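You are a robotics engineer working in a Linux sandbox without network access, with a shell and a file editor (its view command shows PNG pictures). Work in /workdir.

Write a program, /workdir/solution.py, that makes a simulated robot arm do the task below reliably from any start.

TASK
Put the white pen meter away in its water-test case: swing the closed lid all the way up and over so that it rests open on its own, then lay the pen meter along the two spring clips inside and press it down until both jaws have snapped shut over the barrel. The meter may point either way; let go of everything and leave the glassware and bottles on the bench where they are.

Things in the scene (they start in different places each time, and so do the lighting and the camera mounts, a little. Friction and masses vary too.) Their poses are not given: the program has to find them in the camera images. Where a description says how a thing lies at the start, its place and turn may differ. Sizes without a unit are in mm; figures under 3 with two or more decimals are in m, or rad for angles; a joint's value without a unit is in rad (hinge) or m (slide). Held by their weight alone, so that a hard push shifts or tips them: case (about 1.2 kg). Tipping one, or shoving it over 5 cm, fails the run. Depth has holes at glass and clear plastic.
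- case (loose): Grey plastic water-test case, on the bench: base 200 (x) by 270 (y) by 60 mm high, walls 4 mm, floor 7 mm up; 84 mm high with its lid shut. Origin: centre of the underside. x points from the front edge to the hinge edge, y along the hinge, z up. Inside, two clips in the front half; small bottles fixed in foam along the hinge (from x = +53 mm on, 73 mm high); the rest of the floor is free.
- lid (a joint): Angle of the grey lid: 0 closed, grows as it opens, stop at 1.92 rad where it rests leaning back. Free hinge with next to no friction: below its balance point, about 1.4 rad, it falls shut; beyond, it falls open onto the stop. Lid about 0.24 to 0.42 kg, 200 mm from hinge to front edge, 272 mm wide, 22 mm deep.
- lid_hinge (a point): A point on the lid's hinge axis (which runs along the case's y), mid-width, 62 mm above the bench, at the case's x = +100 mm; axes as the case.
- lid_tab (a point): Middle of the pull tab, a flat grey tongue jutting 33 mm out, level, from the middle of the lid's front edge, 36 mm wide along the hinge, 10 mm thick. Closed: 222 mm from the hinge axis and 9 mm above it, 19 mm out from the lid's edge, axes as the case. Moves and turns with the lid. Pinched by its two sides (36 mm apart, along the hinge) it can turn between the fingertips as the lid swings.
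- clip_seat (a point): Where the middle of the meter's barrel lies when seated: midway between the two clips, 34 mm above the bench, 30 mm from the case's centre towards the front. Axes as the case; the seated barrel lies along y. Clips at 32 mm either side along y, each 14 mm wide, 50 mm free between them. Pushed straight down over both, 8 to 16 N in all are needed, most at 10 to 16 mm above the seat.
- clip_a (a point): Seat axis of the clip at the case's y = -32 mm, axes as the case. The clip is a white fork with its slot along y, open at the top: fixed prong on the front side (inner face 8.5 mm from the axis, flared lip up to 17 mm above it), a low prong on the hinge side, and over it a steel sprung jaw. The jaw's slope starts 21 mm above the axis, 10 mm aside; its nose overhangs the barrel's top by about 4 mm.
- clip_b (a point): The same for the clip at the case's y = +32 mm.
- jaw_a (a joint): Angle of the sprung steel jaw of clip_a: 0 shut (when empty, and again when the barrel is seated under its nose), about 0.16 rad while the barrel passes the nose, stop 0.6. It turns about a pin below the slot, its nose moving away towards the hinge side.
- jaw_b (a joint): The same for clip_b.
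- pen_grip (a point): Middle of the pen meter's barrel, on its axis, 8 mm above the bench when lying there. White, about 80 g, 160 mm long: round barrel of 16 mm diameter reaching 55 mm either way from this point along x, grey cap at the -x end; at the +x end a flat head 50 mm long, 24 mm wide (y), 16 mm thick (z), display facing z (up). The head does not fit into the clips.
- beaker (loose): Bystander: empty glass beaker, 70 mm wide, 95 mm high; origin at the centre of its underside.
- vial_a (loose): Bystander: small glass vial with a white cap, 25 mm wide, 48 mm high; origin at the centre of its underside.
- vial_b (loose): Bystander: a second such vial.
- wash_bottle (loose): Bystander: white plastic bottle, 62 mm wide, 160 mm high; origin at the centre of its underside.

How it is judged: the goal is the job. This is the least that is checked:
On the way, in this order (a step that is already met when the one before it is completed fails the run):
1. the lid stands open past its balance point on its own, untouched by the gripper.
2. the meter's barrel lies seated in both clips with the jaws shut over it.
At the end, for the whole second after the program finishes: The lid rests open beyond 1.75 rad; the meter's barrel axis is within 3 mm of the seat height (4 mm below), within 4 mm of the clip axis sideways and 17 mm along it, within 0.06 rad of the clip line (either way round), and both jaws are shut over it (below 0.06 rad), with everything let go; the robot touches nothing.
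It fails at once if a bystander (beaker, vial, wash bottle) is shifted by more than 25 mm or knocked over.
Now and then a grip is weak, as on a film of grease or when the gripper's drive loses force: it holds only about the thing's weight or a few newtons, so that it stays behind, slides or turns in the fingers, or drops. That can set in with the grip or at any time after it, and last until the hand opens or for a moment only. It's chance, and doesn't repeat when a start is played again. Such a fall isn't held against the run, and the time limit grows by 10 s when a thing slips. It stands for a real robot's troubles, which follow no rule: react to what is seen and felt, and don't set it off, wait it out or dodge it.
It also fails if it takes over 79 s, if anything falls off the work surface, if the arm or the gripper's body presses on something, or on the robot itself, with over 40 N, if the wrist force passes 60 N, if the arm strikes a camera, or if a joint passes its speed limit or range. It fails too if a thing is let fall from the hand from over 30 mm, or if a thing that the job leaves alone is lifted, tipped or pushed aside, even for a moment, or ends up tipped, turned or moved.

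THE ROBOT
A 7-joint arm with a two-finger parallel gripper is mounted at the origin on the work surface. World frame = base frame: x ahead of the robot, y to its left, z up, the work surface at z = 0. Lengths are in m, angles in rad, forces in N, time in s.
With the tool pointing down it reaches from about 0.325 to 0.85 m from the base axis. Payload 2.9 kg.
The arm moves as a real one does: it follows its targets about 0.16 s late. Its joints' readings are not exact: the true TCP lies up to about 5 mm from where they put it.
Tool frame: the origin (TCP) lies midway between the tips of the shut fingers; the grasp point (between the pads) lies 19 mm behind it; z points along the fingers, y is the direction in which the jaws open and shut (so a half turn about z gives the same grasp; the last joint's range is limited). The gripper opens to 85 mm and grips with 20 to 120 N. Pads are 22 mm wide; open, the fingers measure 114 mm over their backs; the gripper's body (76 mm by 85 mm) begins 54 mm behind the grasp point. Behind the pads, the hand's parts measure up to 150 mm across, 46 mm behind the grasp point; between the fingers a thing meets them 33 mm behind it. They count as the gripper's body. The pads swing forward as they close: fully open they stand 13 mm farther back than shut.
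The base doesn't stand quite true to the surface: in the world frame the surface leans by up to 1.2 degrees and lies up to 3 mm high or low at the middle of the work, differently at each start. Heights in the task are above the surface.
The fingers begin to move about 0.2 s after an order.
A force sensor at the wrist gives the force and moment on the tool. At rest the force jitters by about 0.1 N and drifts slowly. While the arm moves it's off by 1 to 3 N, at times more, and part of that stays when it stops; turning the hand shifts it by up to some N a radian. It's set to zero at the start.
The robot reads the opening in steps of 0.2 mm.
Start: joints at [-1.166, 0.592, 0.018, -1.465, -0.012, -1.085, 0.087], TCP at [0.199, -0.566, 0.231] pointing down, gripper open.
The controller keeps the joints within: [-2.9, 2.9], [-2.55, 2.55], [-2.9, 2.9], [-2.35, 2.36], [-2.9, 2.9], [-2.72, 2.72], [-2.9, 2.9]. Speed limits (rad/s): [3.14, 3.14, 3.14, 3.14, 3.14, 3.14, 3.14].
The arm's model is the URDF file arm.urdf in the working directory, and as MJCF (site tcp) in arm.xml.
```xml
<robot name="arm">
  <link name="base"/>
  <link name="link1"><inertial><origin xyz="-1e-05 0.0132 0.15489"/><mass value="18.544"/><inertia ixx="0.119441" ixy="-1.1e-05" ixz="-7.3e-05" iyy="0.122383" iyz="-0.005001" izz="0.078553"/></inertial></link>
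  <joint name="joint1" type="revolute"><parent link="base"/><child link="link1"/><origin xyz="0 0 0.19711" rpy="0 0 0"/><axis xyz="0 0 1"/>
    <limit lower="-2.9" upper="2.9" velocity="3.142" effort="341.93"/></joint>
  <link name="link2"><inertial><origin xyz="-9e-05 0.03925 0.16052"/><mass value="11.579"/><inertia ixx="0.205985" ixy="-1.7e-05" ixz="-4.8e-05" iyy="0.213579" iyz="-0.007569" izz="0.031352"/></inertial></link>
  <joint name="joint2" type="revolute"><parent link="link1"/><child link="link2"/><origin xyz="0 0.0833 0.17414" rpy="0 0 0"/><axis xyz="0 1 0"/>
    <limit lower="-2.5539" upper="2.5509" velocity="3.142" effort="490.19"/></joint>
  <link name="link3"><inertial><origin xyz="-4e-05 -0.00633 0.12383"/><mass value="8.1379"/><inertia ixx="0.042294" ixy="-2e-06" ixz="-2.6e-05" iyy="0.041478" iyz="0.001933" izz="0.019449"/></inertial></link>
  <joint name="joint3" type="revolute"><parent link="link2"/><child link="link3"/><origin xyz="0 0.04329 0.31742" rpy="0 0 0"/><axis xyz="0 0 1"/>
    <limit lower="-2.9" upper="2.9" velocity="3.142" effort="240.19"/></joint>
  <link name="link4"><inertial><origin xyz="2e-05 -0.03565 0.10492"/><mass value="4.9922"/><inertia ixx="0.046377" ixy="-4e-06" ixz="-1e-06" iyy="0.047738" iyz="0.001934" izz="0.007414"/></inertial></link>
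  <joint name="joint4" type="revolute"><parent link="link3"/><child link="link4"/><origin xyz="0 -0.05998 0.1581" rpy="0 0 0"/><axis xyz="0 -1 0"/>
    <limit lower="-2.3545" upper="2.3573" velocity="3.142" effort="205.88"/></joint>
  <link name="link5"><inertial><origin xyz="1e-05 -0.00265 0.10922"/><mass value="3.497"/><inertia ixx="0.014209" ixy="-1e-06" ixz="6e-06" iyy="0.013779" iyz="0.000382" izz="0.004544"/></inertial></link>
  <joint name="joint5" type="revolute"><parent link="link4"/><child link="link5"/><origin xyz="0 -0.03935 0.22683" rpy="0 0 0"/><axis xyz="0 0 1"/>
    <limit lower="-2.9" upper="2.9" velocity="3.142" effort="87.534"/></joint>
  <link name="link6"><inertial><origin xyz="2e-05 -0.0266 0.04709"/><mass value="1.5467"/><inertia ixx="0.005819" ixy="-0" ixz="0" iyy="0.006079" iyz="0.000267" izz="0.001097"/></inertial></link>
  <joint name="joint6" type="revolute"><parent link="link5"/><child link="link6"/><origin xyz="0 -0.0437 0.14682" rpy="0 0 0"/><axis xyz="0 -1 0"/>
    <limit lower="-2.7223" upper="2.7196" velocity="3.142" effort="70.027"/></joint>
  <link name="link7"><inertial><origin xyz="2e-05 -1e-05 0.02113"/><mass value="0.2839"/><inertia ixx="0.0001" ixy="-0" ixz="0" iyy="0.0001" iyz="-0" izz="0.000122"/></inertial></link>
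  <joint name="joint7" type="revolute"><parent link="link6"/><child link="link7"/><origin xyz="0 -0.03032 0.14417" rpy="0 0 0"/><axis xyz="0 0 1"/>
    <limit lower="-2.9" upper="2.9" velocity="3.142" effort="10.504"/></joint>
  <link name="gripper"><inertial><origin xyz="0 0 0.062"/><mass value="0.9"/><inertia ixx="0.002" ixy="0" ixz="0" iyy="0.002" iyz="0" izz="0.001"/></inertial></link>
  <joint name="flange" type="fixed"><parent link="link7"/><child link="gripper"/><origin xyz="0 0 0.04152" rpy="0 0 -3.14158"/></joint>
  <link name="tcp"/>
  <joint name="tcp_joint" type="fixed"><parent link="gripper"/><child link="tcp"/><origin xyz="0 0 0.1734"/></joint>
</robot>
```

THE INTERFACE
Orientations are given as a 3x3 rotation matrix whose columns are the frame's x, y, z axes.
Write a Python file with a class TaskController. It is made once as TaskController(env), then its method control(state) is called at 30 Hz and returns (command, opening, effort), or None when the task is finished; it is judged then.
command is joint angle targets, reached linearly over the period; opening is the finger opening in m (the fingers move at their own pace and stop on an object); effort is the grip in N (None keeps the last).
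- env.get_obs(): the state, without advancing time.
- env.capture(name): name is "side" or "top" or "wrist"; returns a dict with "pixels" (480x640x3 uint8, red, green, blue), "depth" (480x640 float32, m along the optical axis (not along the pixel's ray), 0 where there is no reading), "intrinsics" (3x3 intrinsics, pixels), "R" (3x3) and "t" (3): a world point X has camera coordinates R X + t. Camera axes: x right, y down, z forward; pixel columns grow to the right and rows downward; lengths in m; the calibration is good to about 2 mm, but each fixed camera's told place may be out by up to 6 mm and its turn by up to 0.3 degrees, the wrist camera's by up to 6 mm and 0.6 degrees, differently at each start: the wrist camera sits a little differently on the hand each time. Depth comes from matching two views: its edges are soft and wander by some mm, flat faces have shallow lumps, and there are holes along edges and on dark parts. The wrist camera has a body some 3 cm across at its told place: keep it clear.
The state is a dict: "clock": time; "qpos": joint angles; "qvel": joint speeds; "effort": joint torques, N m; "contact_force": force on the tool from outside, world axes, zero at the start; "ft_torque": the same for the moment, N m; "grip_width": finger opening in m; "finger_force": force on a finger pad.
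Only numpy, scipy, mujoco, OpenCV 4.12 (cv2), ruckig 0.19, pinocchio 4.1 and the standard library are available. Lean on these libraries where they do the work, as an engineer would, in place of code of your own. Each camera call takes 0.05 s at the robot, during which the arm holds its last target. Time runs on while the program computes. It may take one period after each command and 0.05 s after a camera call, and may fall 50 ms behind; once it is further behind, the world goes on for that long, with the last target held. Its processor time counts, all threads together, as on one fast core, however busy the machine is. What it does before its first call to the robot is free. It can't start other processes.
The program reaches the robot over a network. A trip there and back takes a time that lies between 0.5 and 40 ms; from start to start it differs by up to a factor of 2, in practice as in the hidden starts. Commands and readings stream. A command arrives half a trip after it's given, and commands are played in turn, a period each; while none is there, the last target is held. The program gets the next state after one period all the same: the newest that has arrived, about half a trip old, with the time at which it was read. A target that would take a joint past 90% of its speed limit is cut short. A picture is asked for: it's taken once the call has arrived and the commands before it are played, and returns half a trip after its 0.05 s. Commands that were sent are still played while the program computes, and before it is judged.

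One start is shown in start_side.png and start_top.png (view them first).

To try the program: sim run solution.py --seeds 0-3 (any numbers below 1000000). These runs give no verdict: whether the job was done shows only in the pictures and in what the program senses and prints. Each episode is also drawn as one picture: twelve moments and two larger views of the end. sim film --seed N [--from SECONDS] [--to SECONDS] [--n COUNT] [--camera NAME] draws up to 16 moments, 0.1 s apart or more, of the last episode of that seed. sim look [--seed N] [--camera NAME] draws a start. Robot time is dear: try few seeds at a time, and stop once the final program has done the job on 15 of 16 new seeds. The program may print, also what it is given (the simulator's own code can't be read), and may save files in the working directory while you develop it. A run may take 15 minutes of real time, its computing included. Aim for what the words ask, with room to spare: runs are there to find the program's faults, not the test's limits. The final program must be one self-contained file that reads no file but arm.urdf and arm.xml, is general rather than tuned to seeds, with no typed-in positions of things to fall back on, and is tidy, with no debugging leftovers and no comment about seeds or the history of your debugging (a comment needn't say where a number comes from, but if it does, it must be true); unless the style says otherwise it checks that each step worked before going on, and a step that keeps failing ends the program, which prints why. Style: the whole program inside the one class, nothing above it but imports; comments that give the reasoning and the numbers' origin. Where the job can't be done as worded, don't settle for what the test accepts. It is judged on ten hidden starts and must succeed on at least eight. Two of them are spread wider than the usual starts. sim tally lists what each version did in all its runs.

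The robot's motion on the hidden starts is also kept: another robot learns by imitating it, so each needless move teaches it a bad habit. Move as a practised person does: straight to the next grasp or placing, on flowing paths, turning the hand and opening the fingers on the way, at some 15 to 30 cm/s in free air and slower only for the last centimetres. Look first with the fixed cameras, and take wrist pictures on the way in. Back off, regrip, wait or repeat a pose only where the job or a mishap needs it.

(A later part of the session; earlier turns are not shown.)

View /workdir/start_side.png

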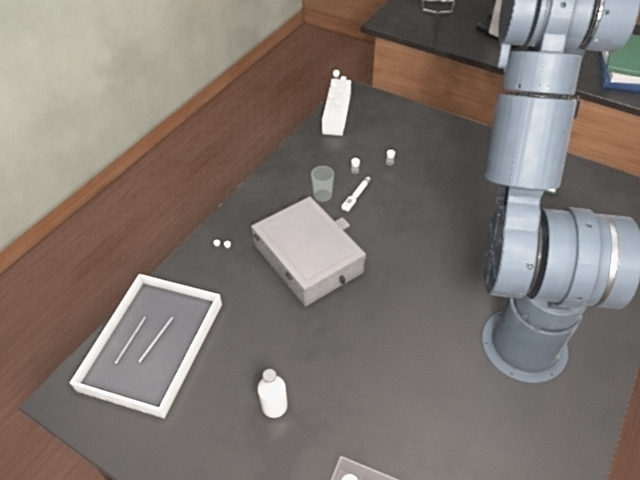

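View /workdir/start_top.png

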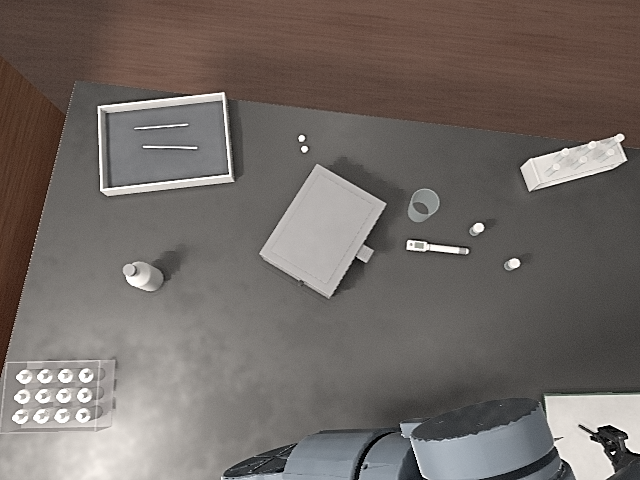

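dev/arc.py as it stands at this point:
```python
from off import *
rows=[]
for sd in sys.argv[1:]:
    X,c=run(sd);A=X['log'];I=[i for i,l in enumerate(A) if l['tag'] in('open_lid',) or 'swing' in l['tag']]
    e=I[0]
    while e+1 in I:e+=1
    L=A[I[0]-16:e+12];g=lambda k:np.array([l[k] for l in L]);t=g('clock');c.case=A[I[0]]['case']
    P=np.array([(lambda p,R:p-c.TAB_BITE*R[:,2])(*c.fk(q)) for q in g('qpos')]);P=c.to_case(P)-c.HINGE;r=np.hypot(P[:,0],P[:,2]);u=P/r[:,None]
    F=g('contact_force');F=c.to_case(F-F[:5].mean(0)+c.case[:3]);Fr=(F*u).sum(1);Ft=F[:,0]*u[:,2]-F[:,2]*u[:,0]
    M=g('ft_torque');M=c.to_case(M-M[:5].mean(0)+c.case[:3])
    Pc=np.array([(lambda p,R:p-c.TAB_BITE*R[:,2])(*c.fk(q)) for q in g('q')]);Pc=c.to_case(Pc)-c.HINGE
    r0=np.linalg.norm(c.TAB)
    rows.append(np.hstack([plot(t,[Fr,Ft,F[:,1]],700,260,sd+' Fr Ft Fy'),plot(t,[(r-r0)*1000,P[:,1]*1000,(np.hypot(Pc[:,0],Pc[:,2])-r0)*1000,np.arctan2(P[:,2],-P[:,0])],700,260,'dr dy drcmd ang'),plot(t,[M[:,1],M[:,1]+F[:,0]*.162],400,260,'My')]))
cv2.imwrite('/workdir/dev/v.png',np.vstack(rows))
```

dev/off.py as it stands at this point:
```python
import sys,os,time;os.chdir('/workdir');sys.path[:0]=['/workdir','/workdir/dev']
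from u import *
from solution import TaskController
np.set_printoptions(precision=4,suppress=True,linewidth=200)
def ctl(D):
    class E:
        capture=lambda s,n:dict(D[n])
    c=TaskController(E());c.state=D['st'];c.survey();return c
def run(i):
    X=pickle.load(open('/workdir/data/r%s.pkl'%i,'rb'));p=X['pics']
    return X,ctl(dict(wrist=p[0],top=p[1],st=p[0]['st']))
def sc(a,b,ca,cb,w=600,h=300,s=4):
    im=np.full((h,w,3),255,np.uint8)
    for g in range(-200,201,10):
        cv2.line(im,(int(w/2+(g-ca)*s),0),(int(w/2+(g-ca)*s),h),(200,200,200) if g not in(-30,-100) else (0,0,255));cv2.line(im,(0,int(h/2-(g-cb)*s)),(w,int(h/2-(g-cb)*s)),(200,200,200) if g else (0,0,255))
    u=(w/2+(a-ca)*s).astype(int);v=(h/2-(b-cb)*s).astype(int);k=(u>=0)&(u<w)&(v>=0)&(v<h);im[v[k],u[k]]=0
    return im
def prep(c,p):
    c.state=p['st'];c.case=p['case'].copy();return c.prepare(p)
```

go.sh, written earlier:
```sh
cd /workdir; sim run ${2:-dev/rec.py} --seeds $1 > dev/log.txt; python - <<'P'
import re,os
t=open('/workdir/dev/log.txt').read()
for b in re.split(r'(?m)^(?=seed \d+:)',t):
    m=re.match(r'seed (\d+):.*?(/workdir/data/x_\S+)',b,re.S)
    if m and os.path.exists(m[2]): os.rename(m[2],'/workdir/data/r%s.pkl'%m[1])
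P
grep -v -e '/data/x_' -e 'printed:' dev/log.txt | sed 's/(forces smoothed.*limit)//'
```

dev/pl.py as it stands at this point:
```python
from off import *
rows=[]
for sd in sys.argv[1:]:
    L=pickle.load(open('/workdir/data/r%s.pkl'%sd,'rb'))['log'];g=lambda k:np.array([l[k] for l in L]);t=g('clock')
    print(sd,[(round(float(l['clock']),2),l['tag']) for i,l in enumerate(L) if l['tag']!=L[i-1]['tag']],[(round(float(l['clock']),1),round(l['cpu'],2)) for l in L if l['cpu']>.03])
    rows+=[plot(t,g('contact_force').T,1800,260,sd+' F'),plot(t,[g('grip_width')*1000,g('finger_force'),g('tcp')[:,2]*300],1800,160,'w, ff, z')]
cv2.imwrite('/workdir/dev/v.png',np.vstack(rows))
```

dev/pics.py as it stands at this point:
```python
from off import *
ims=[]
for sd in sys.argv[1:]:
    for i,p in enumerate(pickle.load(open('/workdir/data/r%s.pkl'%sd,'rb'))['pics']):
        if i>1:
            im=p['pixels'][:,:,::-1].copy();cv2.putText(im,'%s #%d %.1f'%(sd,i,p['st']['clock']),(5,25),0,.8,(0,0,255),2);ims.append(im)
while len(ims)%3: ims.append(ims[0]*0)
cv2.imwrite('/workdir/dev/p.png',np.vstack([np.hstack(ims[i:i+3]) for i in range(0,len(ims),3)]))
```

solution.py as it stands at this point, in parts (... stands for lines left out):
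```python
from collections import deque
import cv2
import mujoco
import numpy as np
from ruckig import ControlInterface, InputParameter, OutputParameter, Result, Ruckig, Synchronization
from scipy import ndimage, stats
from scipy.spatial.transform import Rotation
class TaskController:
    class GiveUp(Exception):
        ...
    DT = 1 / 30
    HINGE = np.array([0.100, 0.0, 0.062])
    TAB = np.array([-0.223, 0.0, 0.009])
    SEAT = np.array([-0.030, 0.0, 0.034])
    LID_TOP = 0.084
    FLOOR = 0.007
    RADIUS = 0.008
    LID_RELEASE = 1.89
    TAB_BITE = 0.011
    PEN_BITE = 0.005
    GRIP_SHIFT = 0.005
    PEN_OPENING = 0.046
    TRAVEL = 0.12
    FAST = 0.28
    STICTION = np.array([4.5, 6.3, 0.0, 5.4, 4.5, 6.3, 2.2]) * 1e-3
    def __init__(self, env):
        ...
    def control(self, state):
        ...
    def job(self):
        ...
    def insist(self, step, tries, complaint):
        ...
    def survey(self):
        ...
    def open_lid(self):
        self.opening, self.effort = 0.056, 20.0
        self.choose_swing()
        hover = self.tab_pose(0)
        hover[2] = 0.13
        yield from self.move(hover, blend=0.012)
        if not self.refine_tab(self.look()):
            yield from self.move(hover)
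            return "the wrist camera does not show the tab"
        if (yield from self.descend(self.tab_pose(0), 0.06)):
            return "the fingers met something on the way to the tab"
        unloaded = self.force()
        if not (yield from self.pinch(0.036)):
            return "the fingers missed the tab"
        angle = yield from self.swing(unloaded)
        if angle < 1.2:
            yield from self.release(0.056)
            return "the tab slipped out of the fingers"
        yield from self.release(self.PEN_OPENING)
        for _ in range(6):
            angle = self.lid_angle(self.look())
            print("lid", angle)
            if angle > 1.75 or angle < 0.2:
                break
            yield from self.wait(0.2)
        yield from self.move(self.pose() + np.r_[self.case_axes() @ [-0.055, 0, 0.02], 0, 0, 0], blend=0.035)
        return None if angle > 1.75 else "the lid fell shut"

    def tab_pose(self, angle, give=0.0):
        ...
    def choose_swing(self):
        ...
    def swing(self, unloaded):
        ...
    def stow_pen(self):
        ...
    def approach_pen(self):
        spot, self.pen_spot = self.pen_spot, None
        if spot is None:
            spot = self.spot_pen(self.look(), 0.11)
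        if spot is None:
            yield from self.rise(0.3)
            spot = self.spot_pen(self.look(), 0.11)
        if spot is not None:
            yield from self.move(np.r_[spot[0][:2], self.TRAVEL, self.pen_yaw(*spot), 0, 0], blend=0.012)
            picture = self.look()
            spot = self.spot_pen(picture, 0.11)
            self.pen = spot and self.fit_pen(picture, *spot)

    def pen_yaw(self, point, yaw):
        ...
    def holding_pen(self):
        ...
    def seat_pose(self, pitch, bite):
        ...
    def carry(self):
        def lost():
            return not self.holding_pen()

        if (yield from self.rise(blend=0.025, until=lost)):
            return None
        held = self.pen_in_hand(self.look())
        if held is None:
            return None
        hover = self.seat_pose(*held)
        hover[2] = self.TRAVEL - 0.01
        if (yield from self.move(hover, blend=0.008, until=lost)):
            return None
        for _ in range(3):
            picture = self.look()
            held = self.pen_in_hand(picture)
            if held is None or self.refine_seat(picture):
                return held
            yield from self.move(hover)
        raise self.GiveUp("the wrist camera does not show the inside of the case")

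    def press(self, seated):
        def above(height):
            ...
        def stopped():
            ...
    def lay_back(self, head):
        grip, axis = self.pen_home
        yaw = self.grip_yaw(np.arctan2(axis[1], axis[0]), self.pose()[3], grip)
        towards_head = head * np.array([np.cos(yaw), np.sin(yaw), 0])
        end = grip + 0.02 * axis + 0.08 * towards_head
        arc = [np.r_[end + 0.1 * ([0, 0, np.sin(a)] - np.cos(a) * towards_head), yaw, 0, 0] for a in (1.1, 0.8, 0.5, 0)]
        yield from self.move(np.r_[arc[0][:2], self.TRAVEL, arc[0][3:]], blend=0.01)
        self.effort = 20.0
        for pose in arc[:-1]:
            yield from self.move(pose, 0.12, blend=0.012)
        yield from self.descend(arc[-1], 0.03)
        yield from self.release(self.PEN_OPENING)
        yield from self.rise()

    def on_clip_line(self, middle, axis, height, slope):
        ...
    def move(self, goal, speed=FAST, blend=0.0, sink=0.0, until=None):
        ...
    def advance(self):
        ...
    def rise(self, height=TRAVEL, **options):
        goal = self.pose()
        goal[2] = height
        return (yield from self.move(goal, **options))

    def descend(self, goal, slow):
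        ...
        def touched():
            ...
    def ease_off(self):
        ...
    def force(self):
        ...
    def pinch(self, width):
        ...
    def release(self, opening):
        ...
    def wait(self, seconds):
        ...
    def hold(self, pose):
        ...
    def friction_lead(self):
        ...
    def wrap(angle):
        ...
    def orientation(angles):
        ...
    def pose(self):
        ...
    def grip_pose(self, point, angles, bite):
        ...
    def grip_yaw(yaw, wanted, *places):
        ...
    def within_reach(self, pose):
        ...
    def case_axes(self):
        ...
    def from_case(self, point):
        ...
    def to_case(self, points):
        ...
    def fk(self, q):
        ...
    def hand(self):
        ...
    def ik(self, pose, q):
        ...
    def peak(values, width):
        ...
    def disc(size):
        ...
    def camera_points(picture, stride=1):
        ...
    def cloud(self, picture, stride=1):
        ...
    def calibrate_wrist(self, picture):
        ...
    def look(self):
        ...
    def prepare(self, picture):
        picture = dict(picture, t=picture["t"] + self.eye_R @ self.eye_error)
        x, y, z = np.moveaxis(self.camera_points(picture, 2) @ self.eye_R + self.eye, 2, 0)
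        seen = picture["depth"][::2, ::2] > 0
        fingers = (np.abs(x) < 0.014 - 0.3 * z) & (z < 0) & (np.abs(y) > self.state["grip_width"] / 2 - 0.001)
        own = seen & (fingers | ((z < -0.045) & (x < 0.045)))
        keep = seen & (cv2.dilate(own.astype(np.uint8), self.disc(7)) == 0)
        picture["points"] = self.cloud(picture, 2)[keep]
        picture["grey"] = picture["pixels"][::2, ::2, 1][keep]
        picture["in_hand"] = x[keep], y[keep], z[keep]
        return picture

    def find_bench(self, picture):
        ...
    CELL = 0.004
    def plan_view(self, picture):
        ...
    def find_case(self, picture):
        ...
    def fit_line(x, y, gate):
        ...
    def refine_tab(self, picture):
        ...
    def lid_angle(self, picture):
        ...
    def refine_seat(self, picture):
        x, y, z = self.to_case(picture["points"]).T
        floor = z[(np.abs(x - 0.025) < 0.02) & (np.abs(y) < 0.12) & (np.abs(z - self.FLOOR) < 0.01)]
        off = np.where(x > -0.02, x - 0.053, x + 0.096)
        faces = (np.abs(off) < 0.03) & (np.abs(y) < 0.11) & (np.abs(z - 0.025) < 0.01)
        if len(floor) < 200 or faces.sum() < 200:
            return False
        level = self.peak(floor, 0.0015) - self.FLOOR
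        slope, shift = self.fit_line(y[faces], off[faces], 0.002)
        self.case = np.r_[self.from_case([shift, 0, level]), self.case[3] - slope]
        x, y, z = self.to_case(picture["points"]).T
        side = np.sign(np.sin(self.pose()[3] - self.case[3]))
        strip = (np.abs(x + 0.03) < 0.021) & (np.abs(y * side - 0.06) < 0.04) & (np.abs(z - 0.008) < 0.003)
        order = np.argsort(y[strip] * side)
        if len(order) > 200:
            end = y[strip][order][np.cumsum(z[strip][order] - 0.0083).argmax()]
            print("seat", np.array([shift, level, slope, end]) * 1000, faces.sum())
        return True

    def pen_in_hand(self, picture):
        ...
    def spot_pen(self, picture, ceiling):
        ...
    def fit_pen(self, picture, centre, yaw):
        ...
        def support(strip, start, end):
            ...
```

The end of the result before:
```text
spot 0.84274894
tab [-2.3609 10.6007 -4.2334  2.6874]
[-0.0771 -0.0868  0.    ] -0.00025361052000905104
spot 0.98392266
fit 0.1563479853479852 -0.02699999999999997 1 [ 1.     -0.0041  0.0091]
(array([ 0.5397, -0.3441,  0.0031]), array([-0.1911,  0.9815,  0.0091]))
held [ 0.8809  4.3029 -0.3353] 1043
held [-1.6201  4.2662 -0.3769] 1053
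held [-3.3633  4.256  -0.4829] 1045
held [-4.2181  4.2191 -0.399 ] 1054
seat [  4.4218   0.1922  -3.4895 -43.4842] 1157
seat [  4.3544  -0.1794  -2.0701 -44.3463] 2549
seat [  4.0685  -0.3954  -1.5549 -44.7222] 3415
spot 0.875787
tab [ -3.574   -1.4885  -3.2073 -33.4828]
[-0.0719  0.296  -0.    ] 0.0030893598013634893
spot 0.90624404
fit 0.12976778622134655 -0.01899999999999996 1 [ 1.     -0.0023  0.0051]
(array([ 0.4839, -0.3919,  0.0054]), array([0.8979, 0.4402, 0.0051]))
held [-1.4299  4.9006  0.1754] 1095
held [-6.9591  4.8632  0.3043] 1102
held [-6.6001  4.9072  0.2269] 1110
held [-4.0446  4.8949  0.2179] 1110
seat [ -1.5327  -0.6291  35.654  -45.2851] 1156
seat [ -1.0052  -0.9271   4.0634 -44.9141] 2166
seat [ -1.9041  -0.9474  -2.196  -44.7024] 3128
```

```bash
cd /workdir; python - <<'E'
s=open('solution.py').read()
def rep(a,b):
    global s
    assert a in s,a
    s=s.replace(a,b)
rep('''        if len(floor) < 200 or''','''        if self.to_case(picture["eye"])[0] < -0.08:
            faces &= x > 0
        if len(floor) < 200 or''')
rep('''        picture["in_hand"] =''','''        picture["eye"] = (-picture["t"] @ picture["R"] - self.bench_p) @ self.bench_R
        picture["in_hand"] =''')
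rep('''end]) * 1000, faces.sum())
''','''end - 0.045 * side]) * 1000, faces.sum())
            if abs(end - 0.045 * side) < 0.02:
                self.case[:3] = self.from_case([0, end - 0.045 * side, 0])
''')
rep("goal[2] = height","goal[2] = self.case[2] + height")
rep("hover[2] = 0.13","hover[2] = self.case[2] + 0.13")
rep("hover[2] = self.TRAVEL","hover[2] = self.case[2] + self.TRAVEL")
rep("[:2], self.TRAVEL,","[:2], self.case[2] + self.TRAVEL,")
open('solution.py','w').write(s)
E
sh dev/go.sh 0-3; python dev/arc.py 0 1 2 3 >/dev/null; cp dev/v.png dev/a.png; python dev/pl.py 0 1 2 3
```

View /workdir/dev/v.png

View /workdir/dev/a.png

```text
seed 0: ran (17.55 s)
  peaks : {'wrist_N': 10.54, 'joint_speed': 0.29}
    spot 0.84274894
    tab [-2.3609 10.6007 -4.2334  2.6874]
    lid 1.8599999999999999
    spot 0.9869772
    fit 0.15423076923076928 -0.02699999999999997 1 [1.     0.0005 0.0095]
    line [-322.2471 -125.47    -26.6716] [0.7997 0.0095]
    held [-12.0147   4.6799  -0.3653] 1043
    held [-10.2013   4.6865  -0.4652] 1036
    seat [-1.3415 -0.1447 -6.3975 -0.4485] 2412
    seat [ 0.4165 -0.3383 -1.0179  0.1734] 3246
    fit 0.14900005411255407 -0.002999999999999947 1 [0.9999 0.0089 0.0129]
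    line [ 0.0077 -2.9996  0.0441] [-0.0089  0.0129]
    Done: the lid rests open and the meter is seated.
seed 1: ran (18.78 s)
  peaks : {'wrist_N': 15.31, 'joint_speed': 0.43}
    spot 0.875787
    tab [ -3.574   -1.4885  -3.2073 -33.4828]
    lid 1.8599999999999999
    spot 0.89207995
    fit 0.1302719633307869 -0.030999999999999972 1 [ 1.      0.0086 -0.    ]
    line [-482.7754  130.3907  -25.5496] [ 0.1634 -0.    ]
    held [8.4541 5.5771 0.249 ] 1113
    held [11.5757  5.6036  0.2129] 1109
    seat [ 1.7831 -0.9025 14.4887  4.4191] 2692
    seat [-0.0858 -0.1446 -0.9239 -1.1262] 3285
    fit 0.15421818181818198 0.006000000000000061 -1 [0.9999 0.008  0.0109]
    line [-0.1621  5.9995  0.865 ] [ 0.008  -0.0109]
    Done: the lid rests open and the meter is seated.
seed 2: ran (17.9 s)
  peaks : {'wrist_N': 9.37, 'joint_speed': 0.6}
    spot 0.8778894
    tab [-1.7563 11.3145 -8.2625  2.9022]
    lid 1.8599999999999999
    spot 0.972779
    fit 0.15106666666666668 -0.020999999999999963 1 [ 1.     -0.0067 -0.0038]
    line [-332.0484   68.8367  -25.3837] [ 0.5997 -0.0038]
    held [ 6.1339  4.442  -0.1096] 989
    held [ 5.1254  4.3477 -0.0166] 997
    seat [-3.1084 -1.6151  0.329   0.2564] 2637
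    seat [-0.5338 -0.0125  1.8758 -0.224 ] 3240
    fit 0.15360526315789488 0.00500000000000006 -1 [0.9998 0.0089 0.018 ]
    line [-0.4047  4.999   1.3489] [ 0.0089 -0.018 ]
    Done: the lid rests open and the meter is seated.
seed 3: ran (18.33 s)
  peaks : {'wrist_N': 10.39, 'joint_speed': 0.42}
    spot 0.8514785
    tab [ 9.5348  8.0325 -1.0202 -2.9238]
    lid 1.8599999999999999
    spot 0.99053466
    fit 0.14830095238095234 -0.02699999999999997 1 [ 0.9995 -0.031  -0.0017]
    line [-371.3123  226.9548  -26.7038] [ 0.0968 -0.0017]
    held [ 8.5113  3.836  -0.2553] 1098
    held [ 8.2838  3.7906 -0.3005] 1093
    seat [ 3.1621  0.8956 -6.6576  1.0708] 2643
    seat [ 1.2648 -0.4708  3.4107 -0.2083] 3189
    fit 0.15125723699407925 0.006000000000000061 -1 [0.9999 0.0122 0.0107]
    line [-0.3936  5.9992 -0.0363] [ 0.0122 -0.0107]
    Done: the lid rests open and the meter is seated.
seed 0 drawn, picture: /workdir/pics/film_29_0.png
seed 1 drawn, picture: /workdir/pics/film_29_1.png
seed 2 drawn, picture: /workdir/pics/film_29_2.png
seed 3 drawn, picture: /workdir/pics/film_29_3.png
4 run
0 [(0.0, 'insist/open_lid/move'), (2.47, 'insist/open_lid/descend/move'), (3.48, 'insist/open_lid/pinch'), (3.92, 'insist/open_lid/swing'), (6.85, 'insist/open_lid/release'), (7.12, 'insist/open_lid/move'), (7.49, 'insist/stow_pen/approach_pen/move'), (9.43, 'insist/stow_pen/descend/move'), (10.68, 'insist/stow_pen/pinch'), (11.18, 'insist/stow_pen/carry/rise/move'), (11.78, 'insist/stow_pen/carry/move'), (13.35, 'insist/stow_pen/press/move'), (15.13, 'insist/stow_pen/release'), (15.47, 'insist/stow_pen/rise/move')] [(0.0, 0.1)]
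1 [(0.0, 'insist/open_lid/move'), (2.69, 'insist/open_lid/descend/move'), (3.7, 'insist/open_lid/pinch'), (4.1, 'insist/open_lid/swing'), (7.03, 'insist/open_lid/release'), (7.3, 'insist/open_lid/move'), (7.67, 'insist/stow_pen/approach_pen/move'), (10.17, 'insist/stow_pen/descend/move'), (11.37, 'insist/stow_pen/pinch'), (11.87, 'insist/stow_pen/carry/rise/move'), (12.47, 'insist/stow_pen/carry/move'), (14.6, 'insist/stow_pen/press/move'), (16.41, 'insist/stow_pen/release'), (16.71, 'insist/stow_pen/rise/move')] [(0.0, 0.11)]
2 [(0.0, 'insist/open_lid/move'), (2.8, 'insist/open_lid/descend/move'), (3.84, 'insist/open_lid/pinch'), (4.28, 'insist/open_lid/swing'), (7.21, 'insist/open_lid/release'), (7.47, 'insist/open_lid/move'), (7.85, 'insist/stow_pen/approach_pen/move'), (9.78, 'insist/stow_pen/descend/move'), (11.06, 'insist/stow_pen/pinch'), (11.56, 'insist/stow_pen/carry/rise/move'), (12.16, 'insist/stow_pen/carry/move'), (13.68, 'insist/stow_pen/press/move'), (15.48, 'insist/stow_pen/release'), (15.82, 'insist/stow_pen/rise/move')] [(0.0, 0.09)]
3 [(0.0, 'insist/open_lid/move'), (2.58, 'insist/open_lid/descend/move'), (3.59, 'insist/open_lid/pinch'), (4.03, 'insist/open_lid/swing'), (6.96, 'insist/open_lid/release'), (7.22, 'insist/open_lid/move'), (7.64, 'insist/stow_pen/approach_pen/move'), (9.91, 'insist/stow_pen/descend/move'), (11.15, 'insist/stow_pen/pinch'), (11.65, 'insist/stow_pen/carry/rise/move'), (12.25, 'insist/stow_pen/carry/move'), (14.12, 'insist/stow_pen/press/move'), (15.91, 'insist/stow_pen/release'), (16.24, 'insist/stow_pen/rise/move')] [(0.0, 0.09)]
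```

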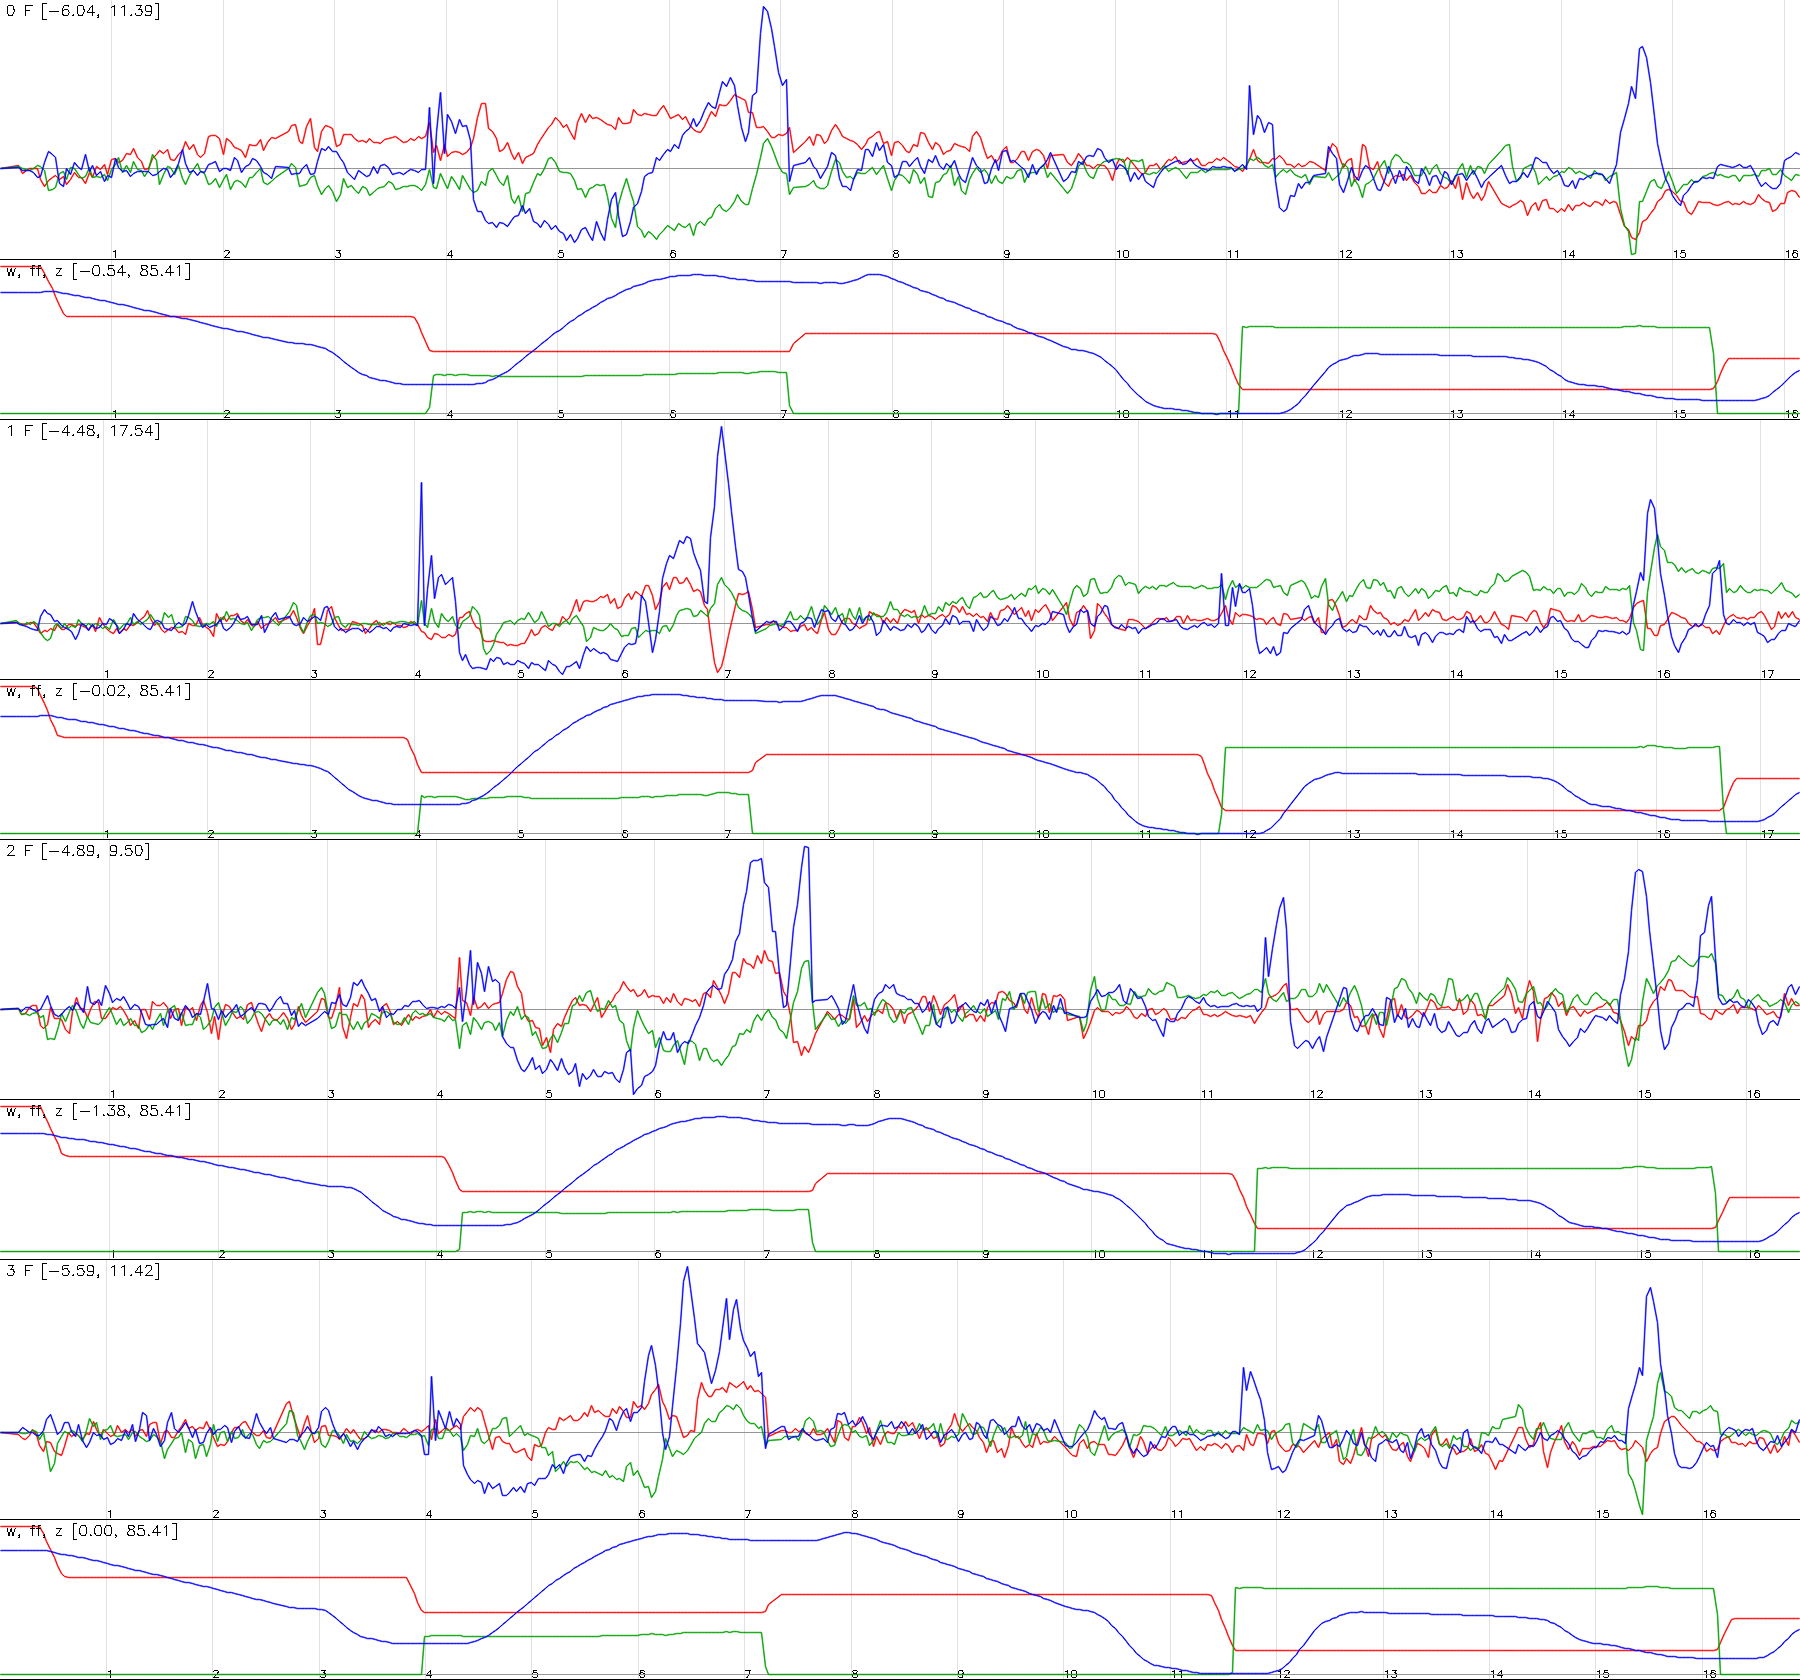

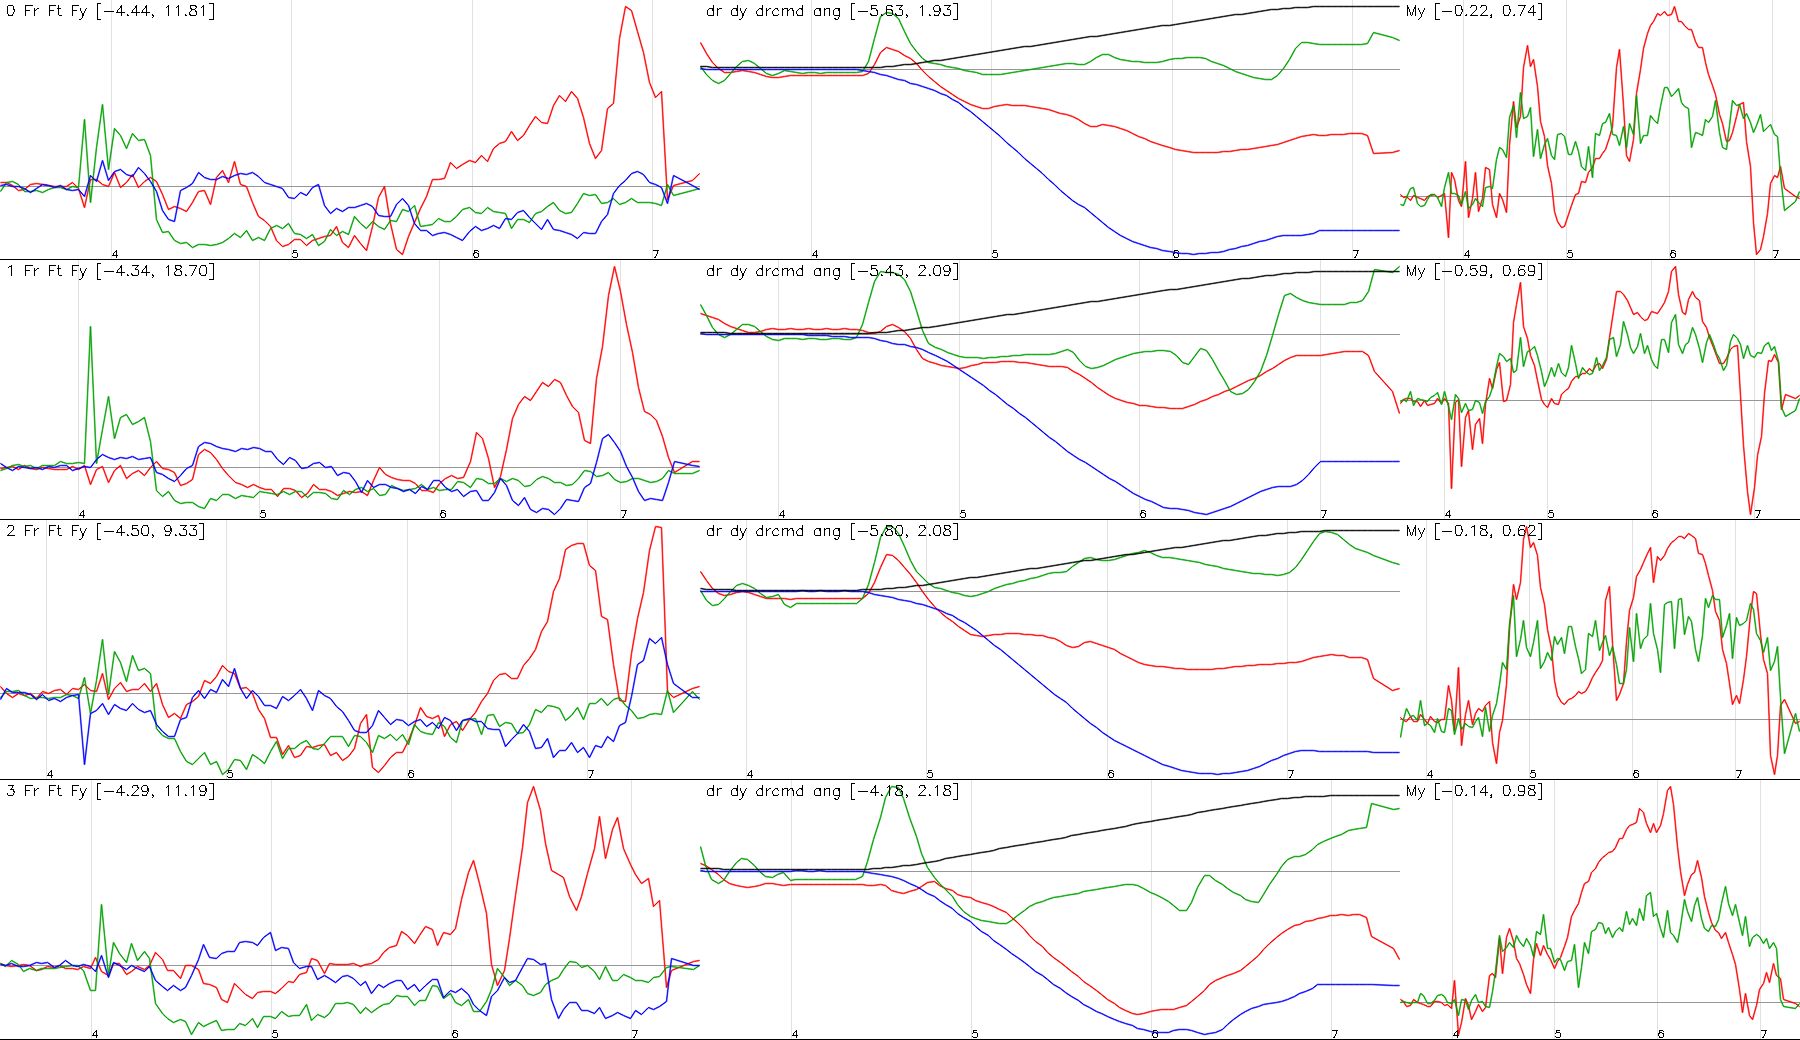

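View /workdir/pics/film_29_3.png

```bash
cd /workdir; cat > dev/last.py <<'E'
from off import *
ims=[]
for sd in sys.argv[1:]:
    p=pickle.load(open('/workdir/data/r%s.pkl'%sd,'rb'))['pics'][-1]
    im=p['pixels'][:400,110:530,::-1].copy();cv2.putText(im,sd,(5,25),0,.8,(0,0,255),2);ims.append(im)
while len(ims)%4: ims.append(ims[0]*0)
cv2.imwrite('/workdir/dev/p.png',np.vstack([np.hstack(ims[i:i+4]) for i in range(0,len(ims),4)]))
E
sh dev/go.sh 7-14 | grep -v -e spot -e 'fit ' -e drawn; python dev/last.py 0 1 2 3 7 8 9 10 11 12 13 14
```

View /workdir/dev/p.png

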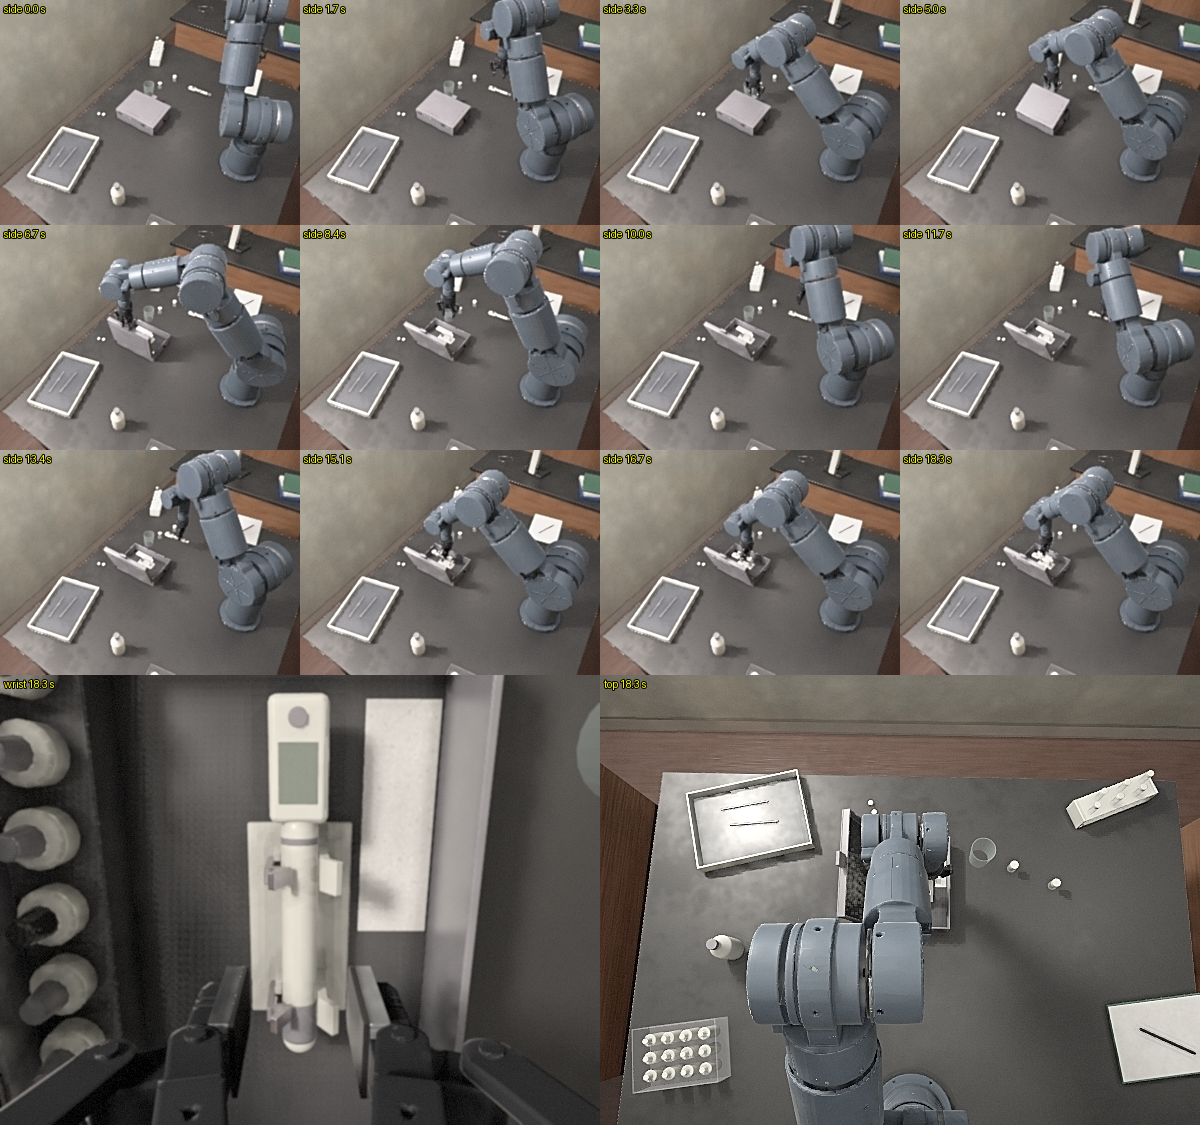

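```text
seed 7: ran (18.59 s)
  peaks : {'wrist_N': 11.66, 'joint_speed': 0.31}
    tab [ -1.6704   4.6763   3.1275 -37.2969]
    lid 1.8599999999999999
    line [-391.4168 -138.0961  -27.1867] [-0.8297  0.0074]
    held [6.9314 4.6818 0.2749] 1053
    held [8.5853 4.6554 0.134 ] 1058
    seat [ 0.0205 -1.2892 16.0565  6.6685] 2019
    seat [-0.5268 -0.0065 -0.863  -0.9081] 3101
    line [-0.4122  4.998   1.614 ] [ 0.0112 -0.0262]
    Done: the lid rests open and the meter is seated.
seed 8: ran (18.42 s)
  peaks : {'wrist_N': 16.59, 'joint_speed': 0.23}
    tab [ 6.4127  4.1962 -1.5232 -2.1202]
    lid 1.7999999999999998
    line [-424.9025   28.4682  -27.3224] [-0.9934 -0.0006]
    held [9.3505 4.3962 0.2178] 1062
    held [5.4827 4.407  0.1677] 1059
    seat [-1.2922 -0.7159 -0.3851  0.7986] 2669
    seat [-0.7001 -0.0013 -0.1763 -0.011 ] 3529
    line [-0.6442  2.9994  0.9242] [ 0.0075 -0.0187]
    Done: the lid rests open and the meter is seated.
seed 9: ran (18.28 s)
  peaks : {'wrist_N': 16.06, 'joint_speed': 0.58}
    tab [ -0.0251  10.26    -3.086  -26.3929]
    lid 1.8599999999999999
    line [-365.8782   71.8488  -26.575 ] [0.6034 0.0044]
    held [ 6.0016  4.81   -0.1197] 1047
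    held [ 1.8092  4.7732 -0.0393] 1054
    seat [ 6.662  -0.581  13.9512  1.7815] 2719
    seat [ 0.1188 -0.127  -0.2196  0.2873] 3286
    line [-0.4839  4.9999  0.4583] [ 0.0001 -0.0049]
    Done: the lid rests open and the meter is seated.
seed 10: ran (17.72 s)
  peaks : {'wrist_N': 11.25, 'joint_speed': 0.29}
    tab [-1.9536  4.7651 -6.8238  2.4725]
    lid 1.8599999999999999
    line [-359.7628  -65.7585  -25.9083] [-0.9752  0.0088]
    held [8.0548 4.3148 0.2944] 1002
    held [6.8695 4.3224 0.2134] 1005
    seat [-3.8899 -1.157  -7.3488 -0.4729] 2446
    seat [-1.0764 -0.3066  7.5596  1.0088] 3243
    line [-0.0602  6.9996  0.2362] [ 0.0099 -0.004 ]
    Done: the lid rests open and the meter is seated.
seed 11: ran (18.19 s)
  peaks : {'wrist_N': 13.36, 'joint_speed': 0.41}
    tab [  4.3498  -6.1614  -5.9373 -51.9744]
    lid 1.8599999999999999
    line [-394.7777  -43.6635  -26.8653] [-0.0468  0.013 ]
    held [-10.5756   4.3774   0.2181] 1004
    held [-10.4815   4.3774   0.2633] 1008
    seat [ 1.6277 -1.3034 27.6724  4.3184] 2920
    seat [-0.6007  0.1735  2.2813 -0.5042] 3232
    line [ 0.0591 -2.9999  0.6826] [0.0019 0.0098]
    Done: the lid rests open and the meter is seated.
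seed 12: ran (18.61 s)
  peaks : {'wrist_N': 14.37, 'joint_speed': 0.34}
    tab [ -4.9414  -1.6319   0.2734 -46.3603]
    lid 1.8599999999999999
    line [-345.5802 -230.8112  -26.886 ] [-0.7695  0.0139]
    held [ 9.8941  4.6187 -0.0881] 1151
    held [12.3633  4.6687 -0.1439] 1152
    seat [ 5.0282 -1.4666 35.9815  4.4967] 2285
    seat [ 1.2132 -0.1322  4.0377 -1.0074] 3550
    line [-0.3574  6.9991  0.9227] [ 0.0082 -0.0142]
    Done: the lid rests open and the meter is seated.
seed 13: ran (16.92 s)
  peaks : {'wrist_N': 15.82, 'joint_speed': 0.42}
    tab [ -7.0031  10.0349  -6.7634 -25.6125]
    lid 1.8599999999999999
    line [-211.0031   92.0443  -25.4874] [-0.3896  0.0023]
    held [ 9.9145  4.7713 -0.1464] 1145
    held [13.8959  4.766  -0.0693] 1138
    seat [ 9.1194 -2.1523 23.0505  3.7933] 2664
    seat [-0.9617 -0.0187 -1.7866 -0.0079] 3337
    line [-0.4088  4.9991  1.4873] [ 0.0033 -0.0187]
    Done: the lid rests open and the meter is seated.
seed 14: ran (16.77 s)
  peaks : {'wrist_N': 11.77, 'joint_speed': 0.59}
    tab [ 0.0255 10.5893 -1.5942 21.6893]
    lid 1.8599999999999999
    line [-155.118    25.1564  -26.4643] [-0.2407  0.0067]
    held [-7.3858  4.6673 -0.7967] 1061
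    held [-7.228   4.7164 -0.8249] 1062
    seat [  4.0098   0.5731 -16.5718  -1.695 ] 2793
    seat [ 1.8148 -0.3452 -6.1165 -0.6725] 3361
    line [ 0.0414 -2.9998 -0.3371] [0.0021 0.0124]
    Done: the lid rests open and the meter is seated.
8 run
```

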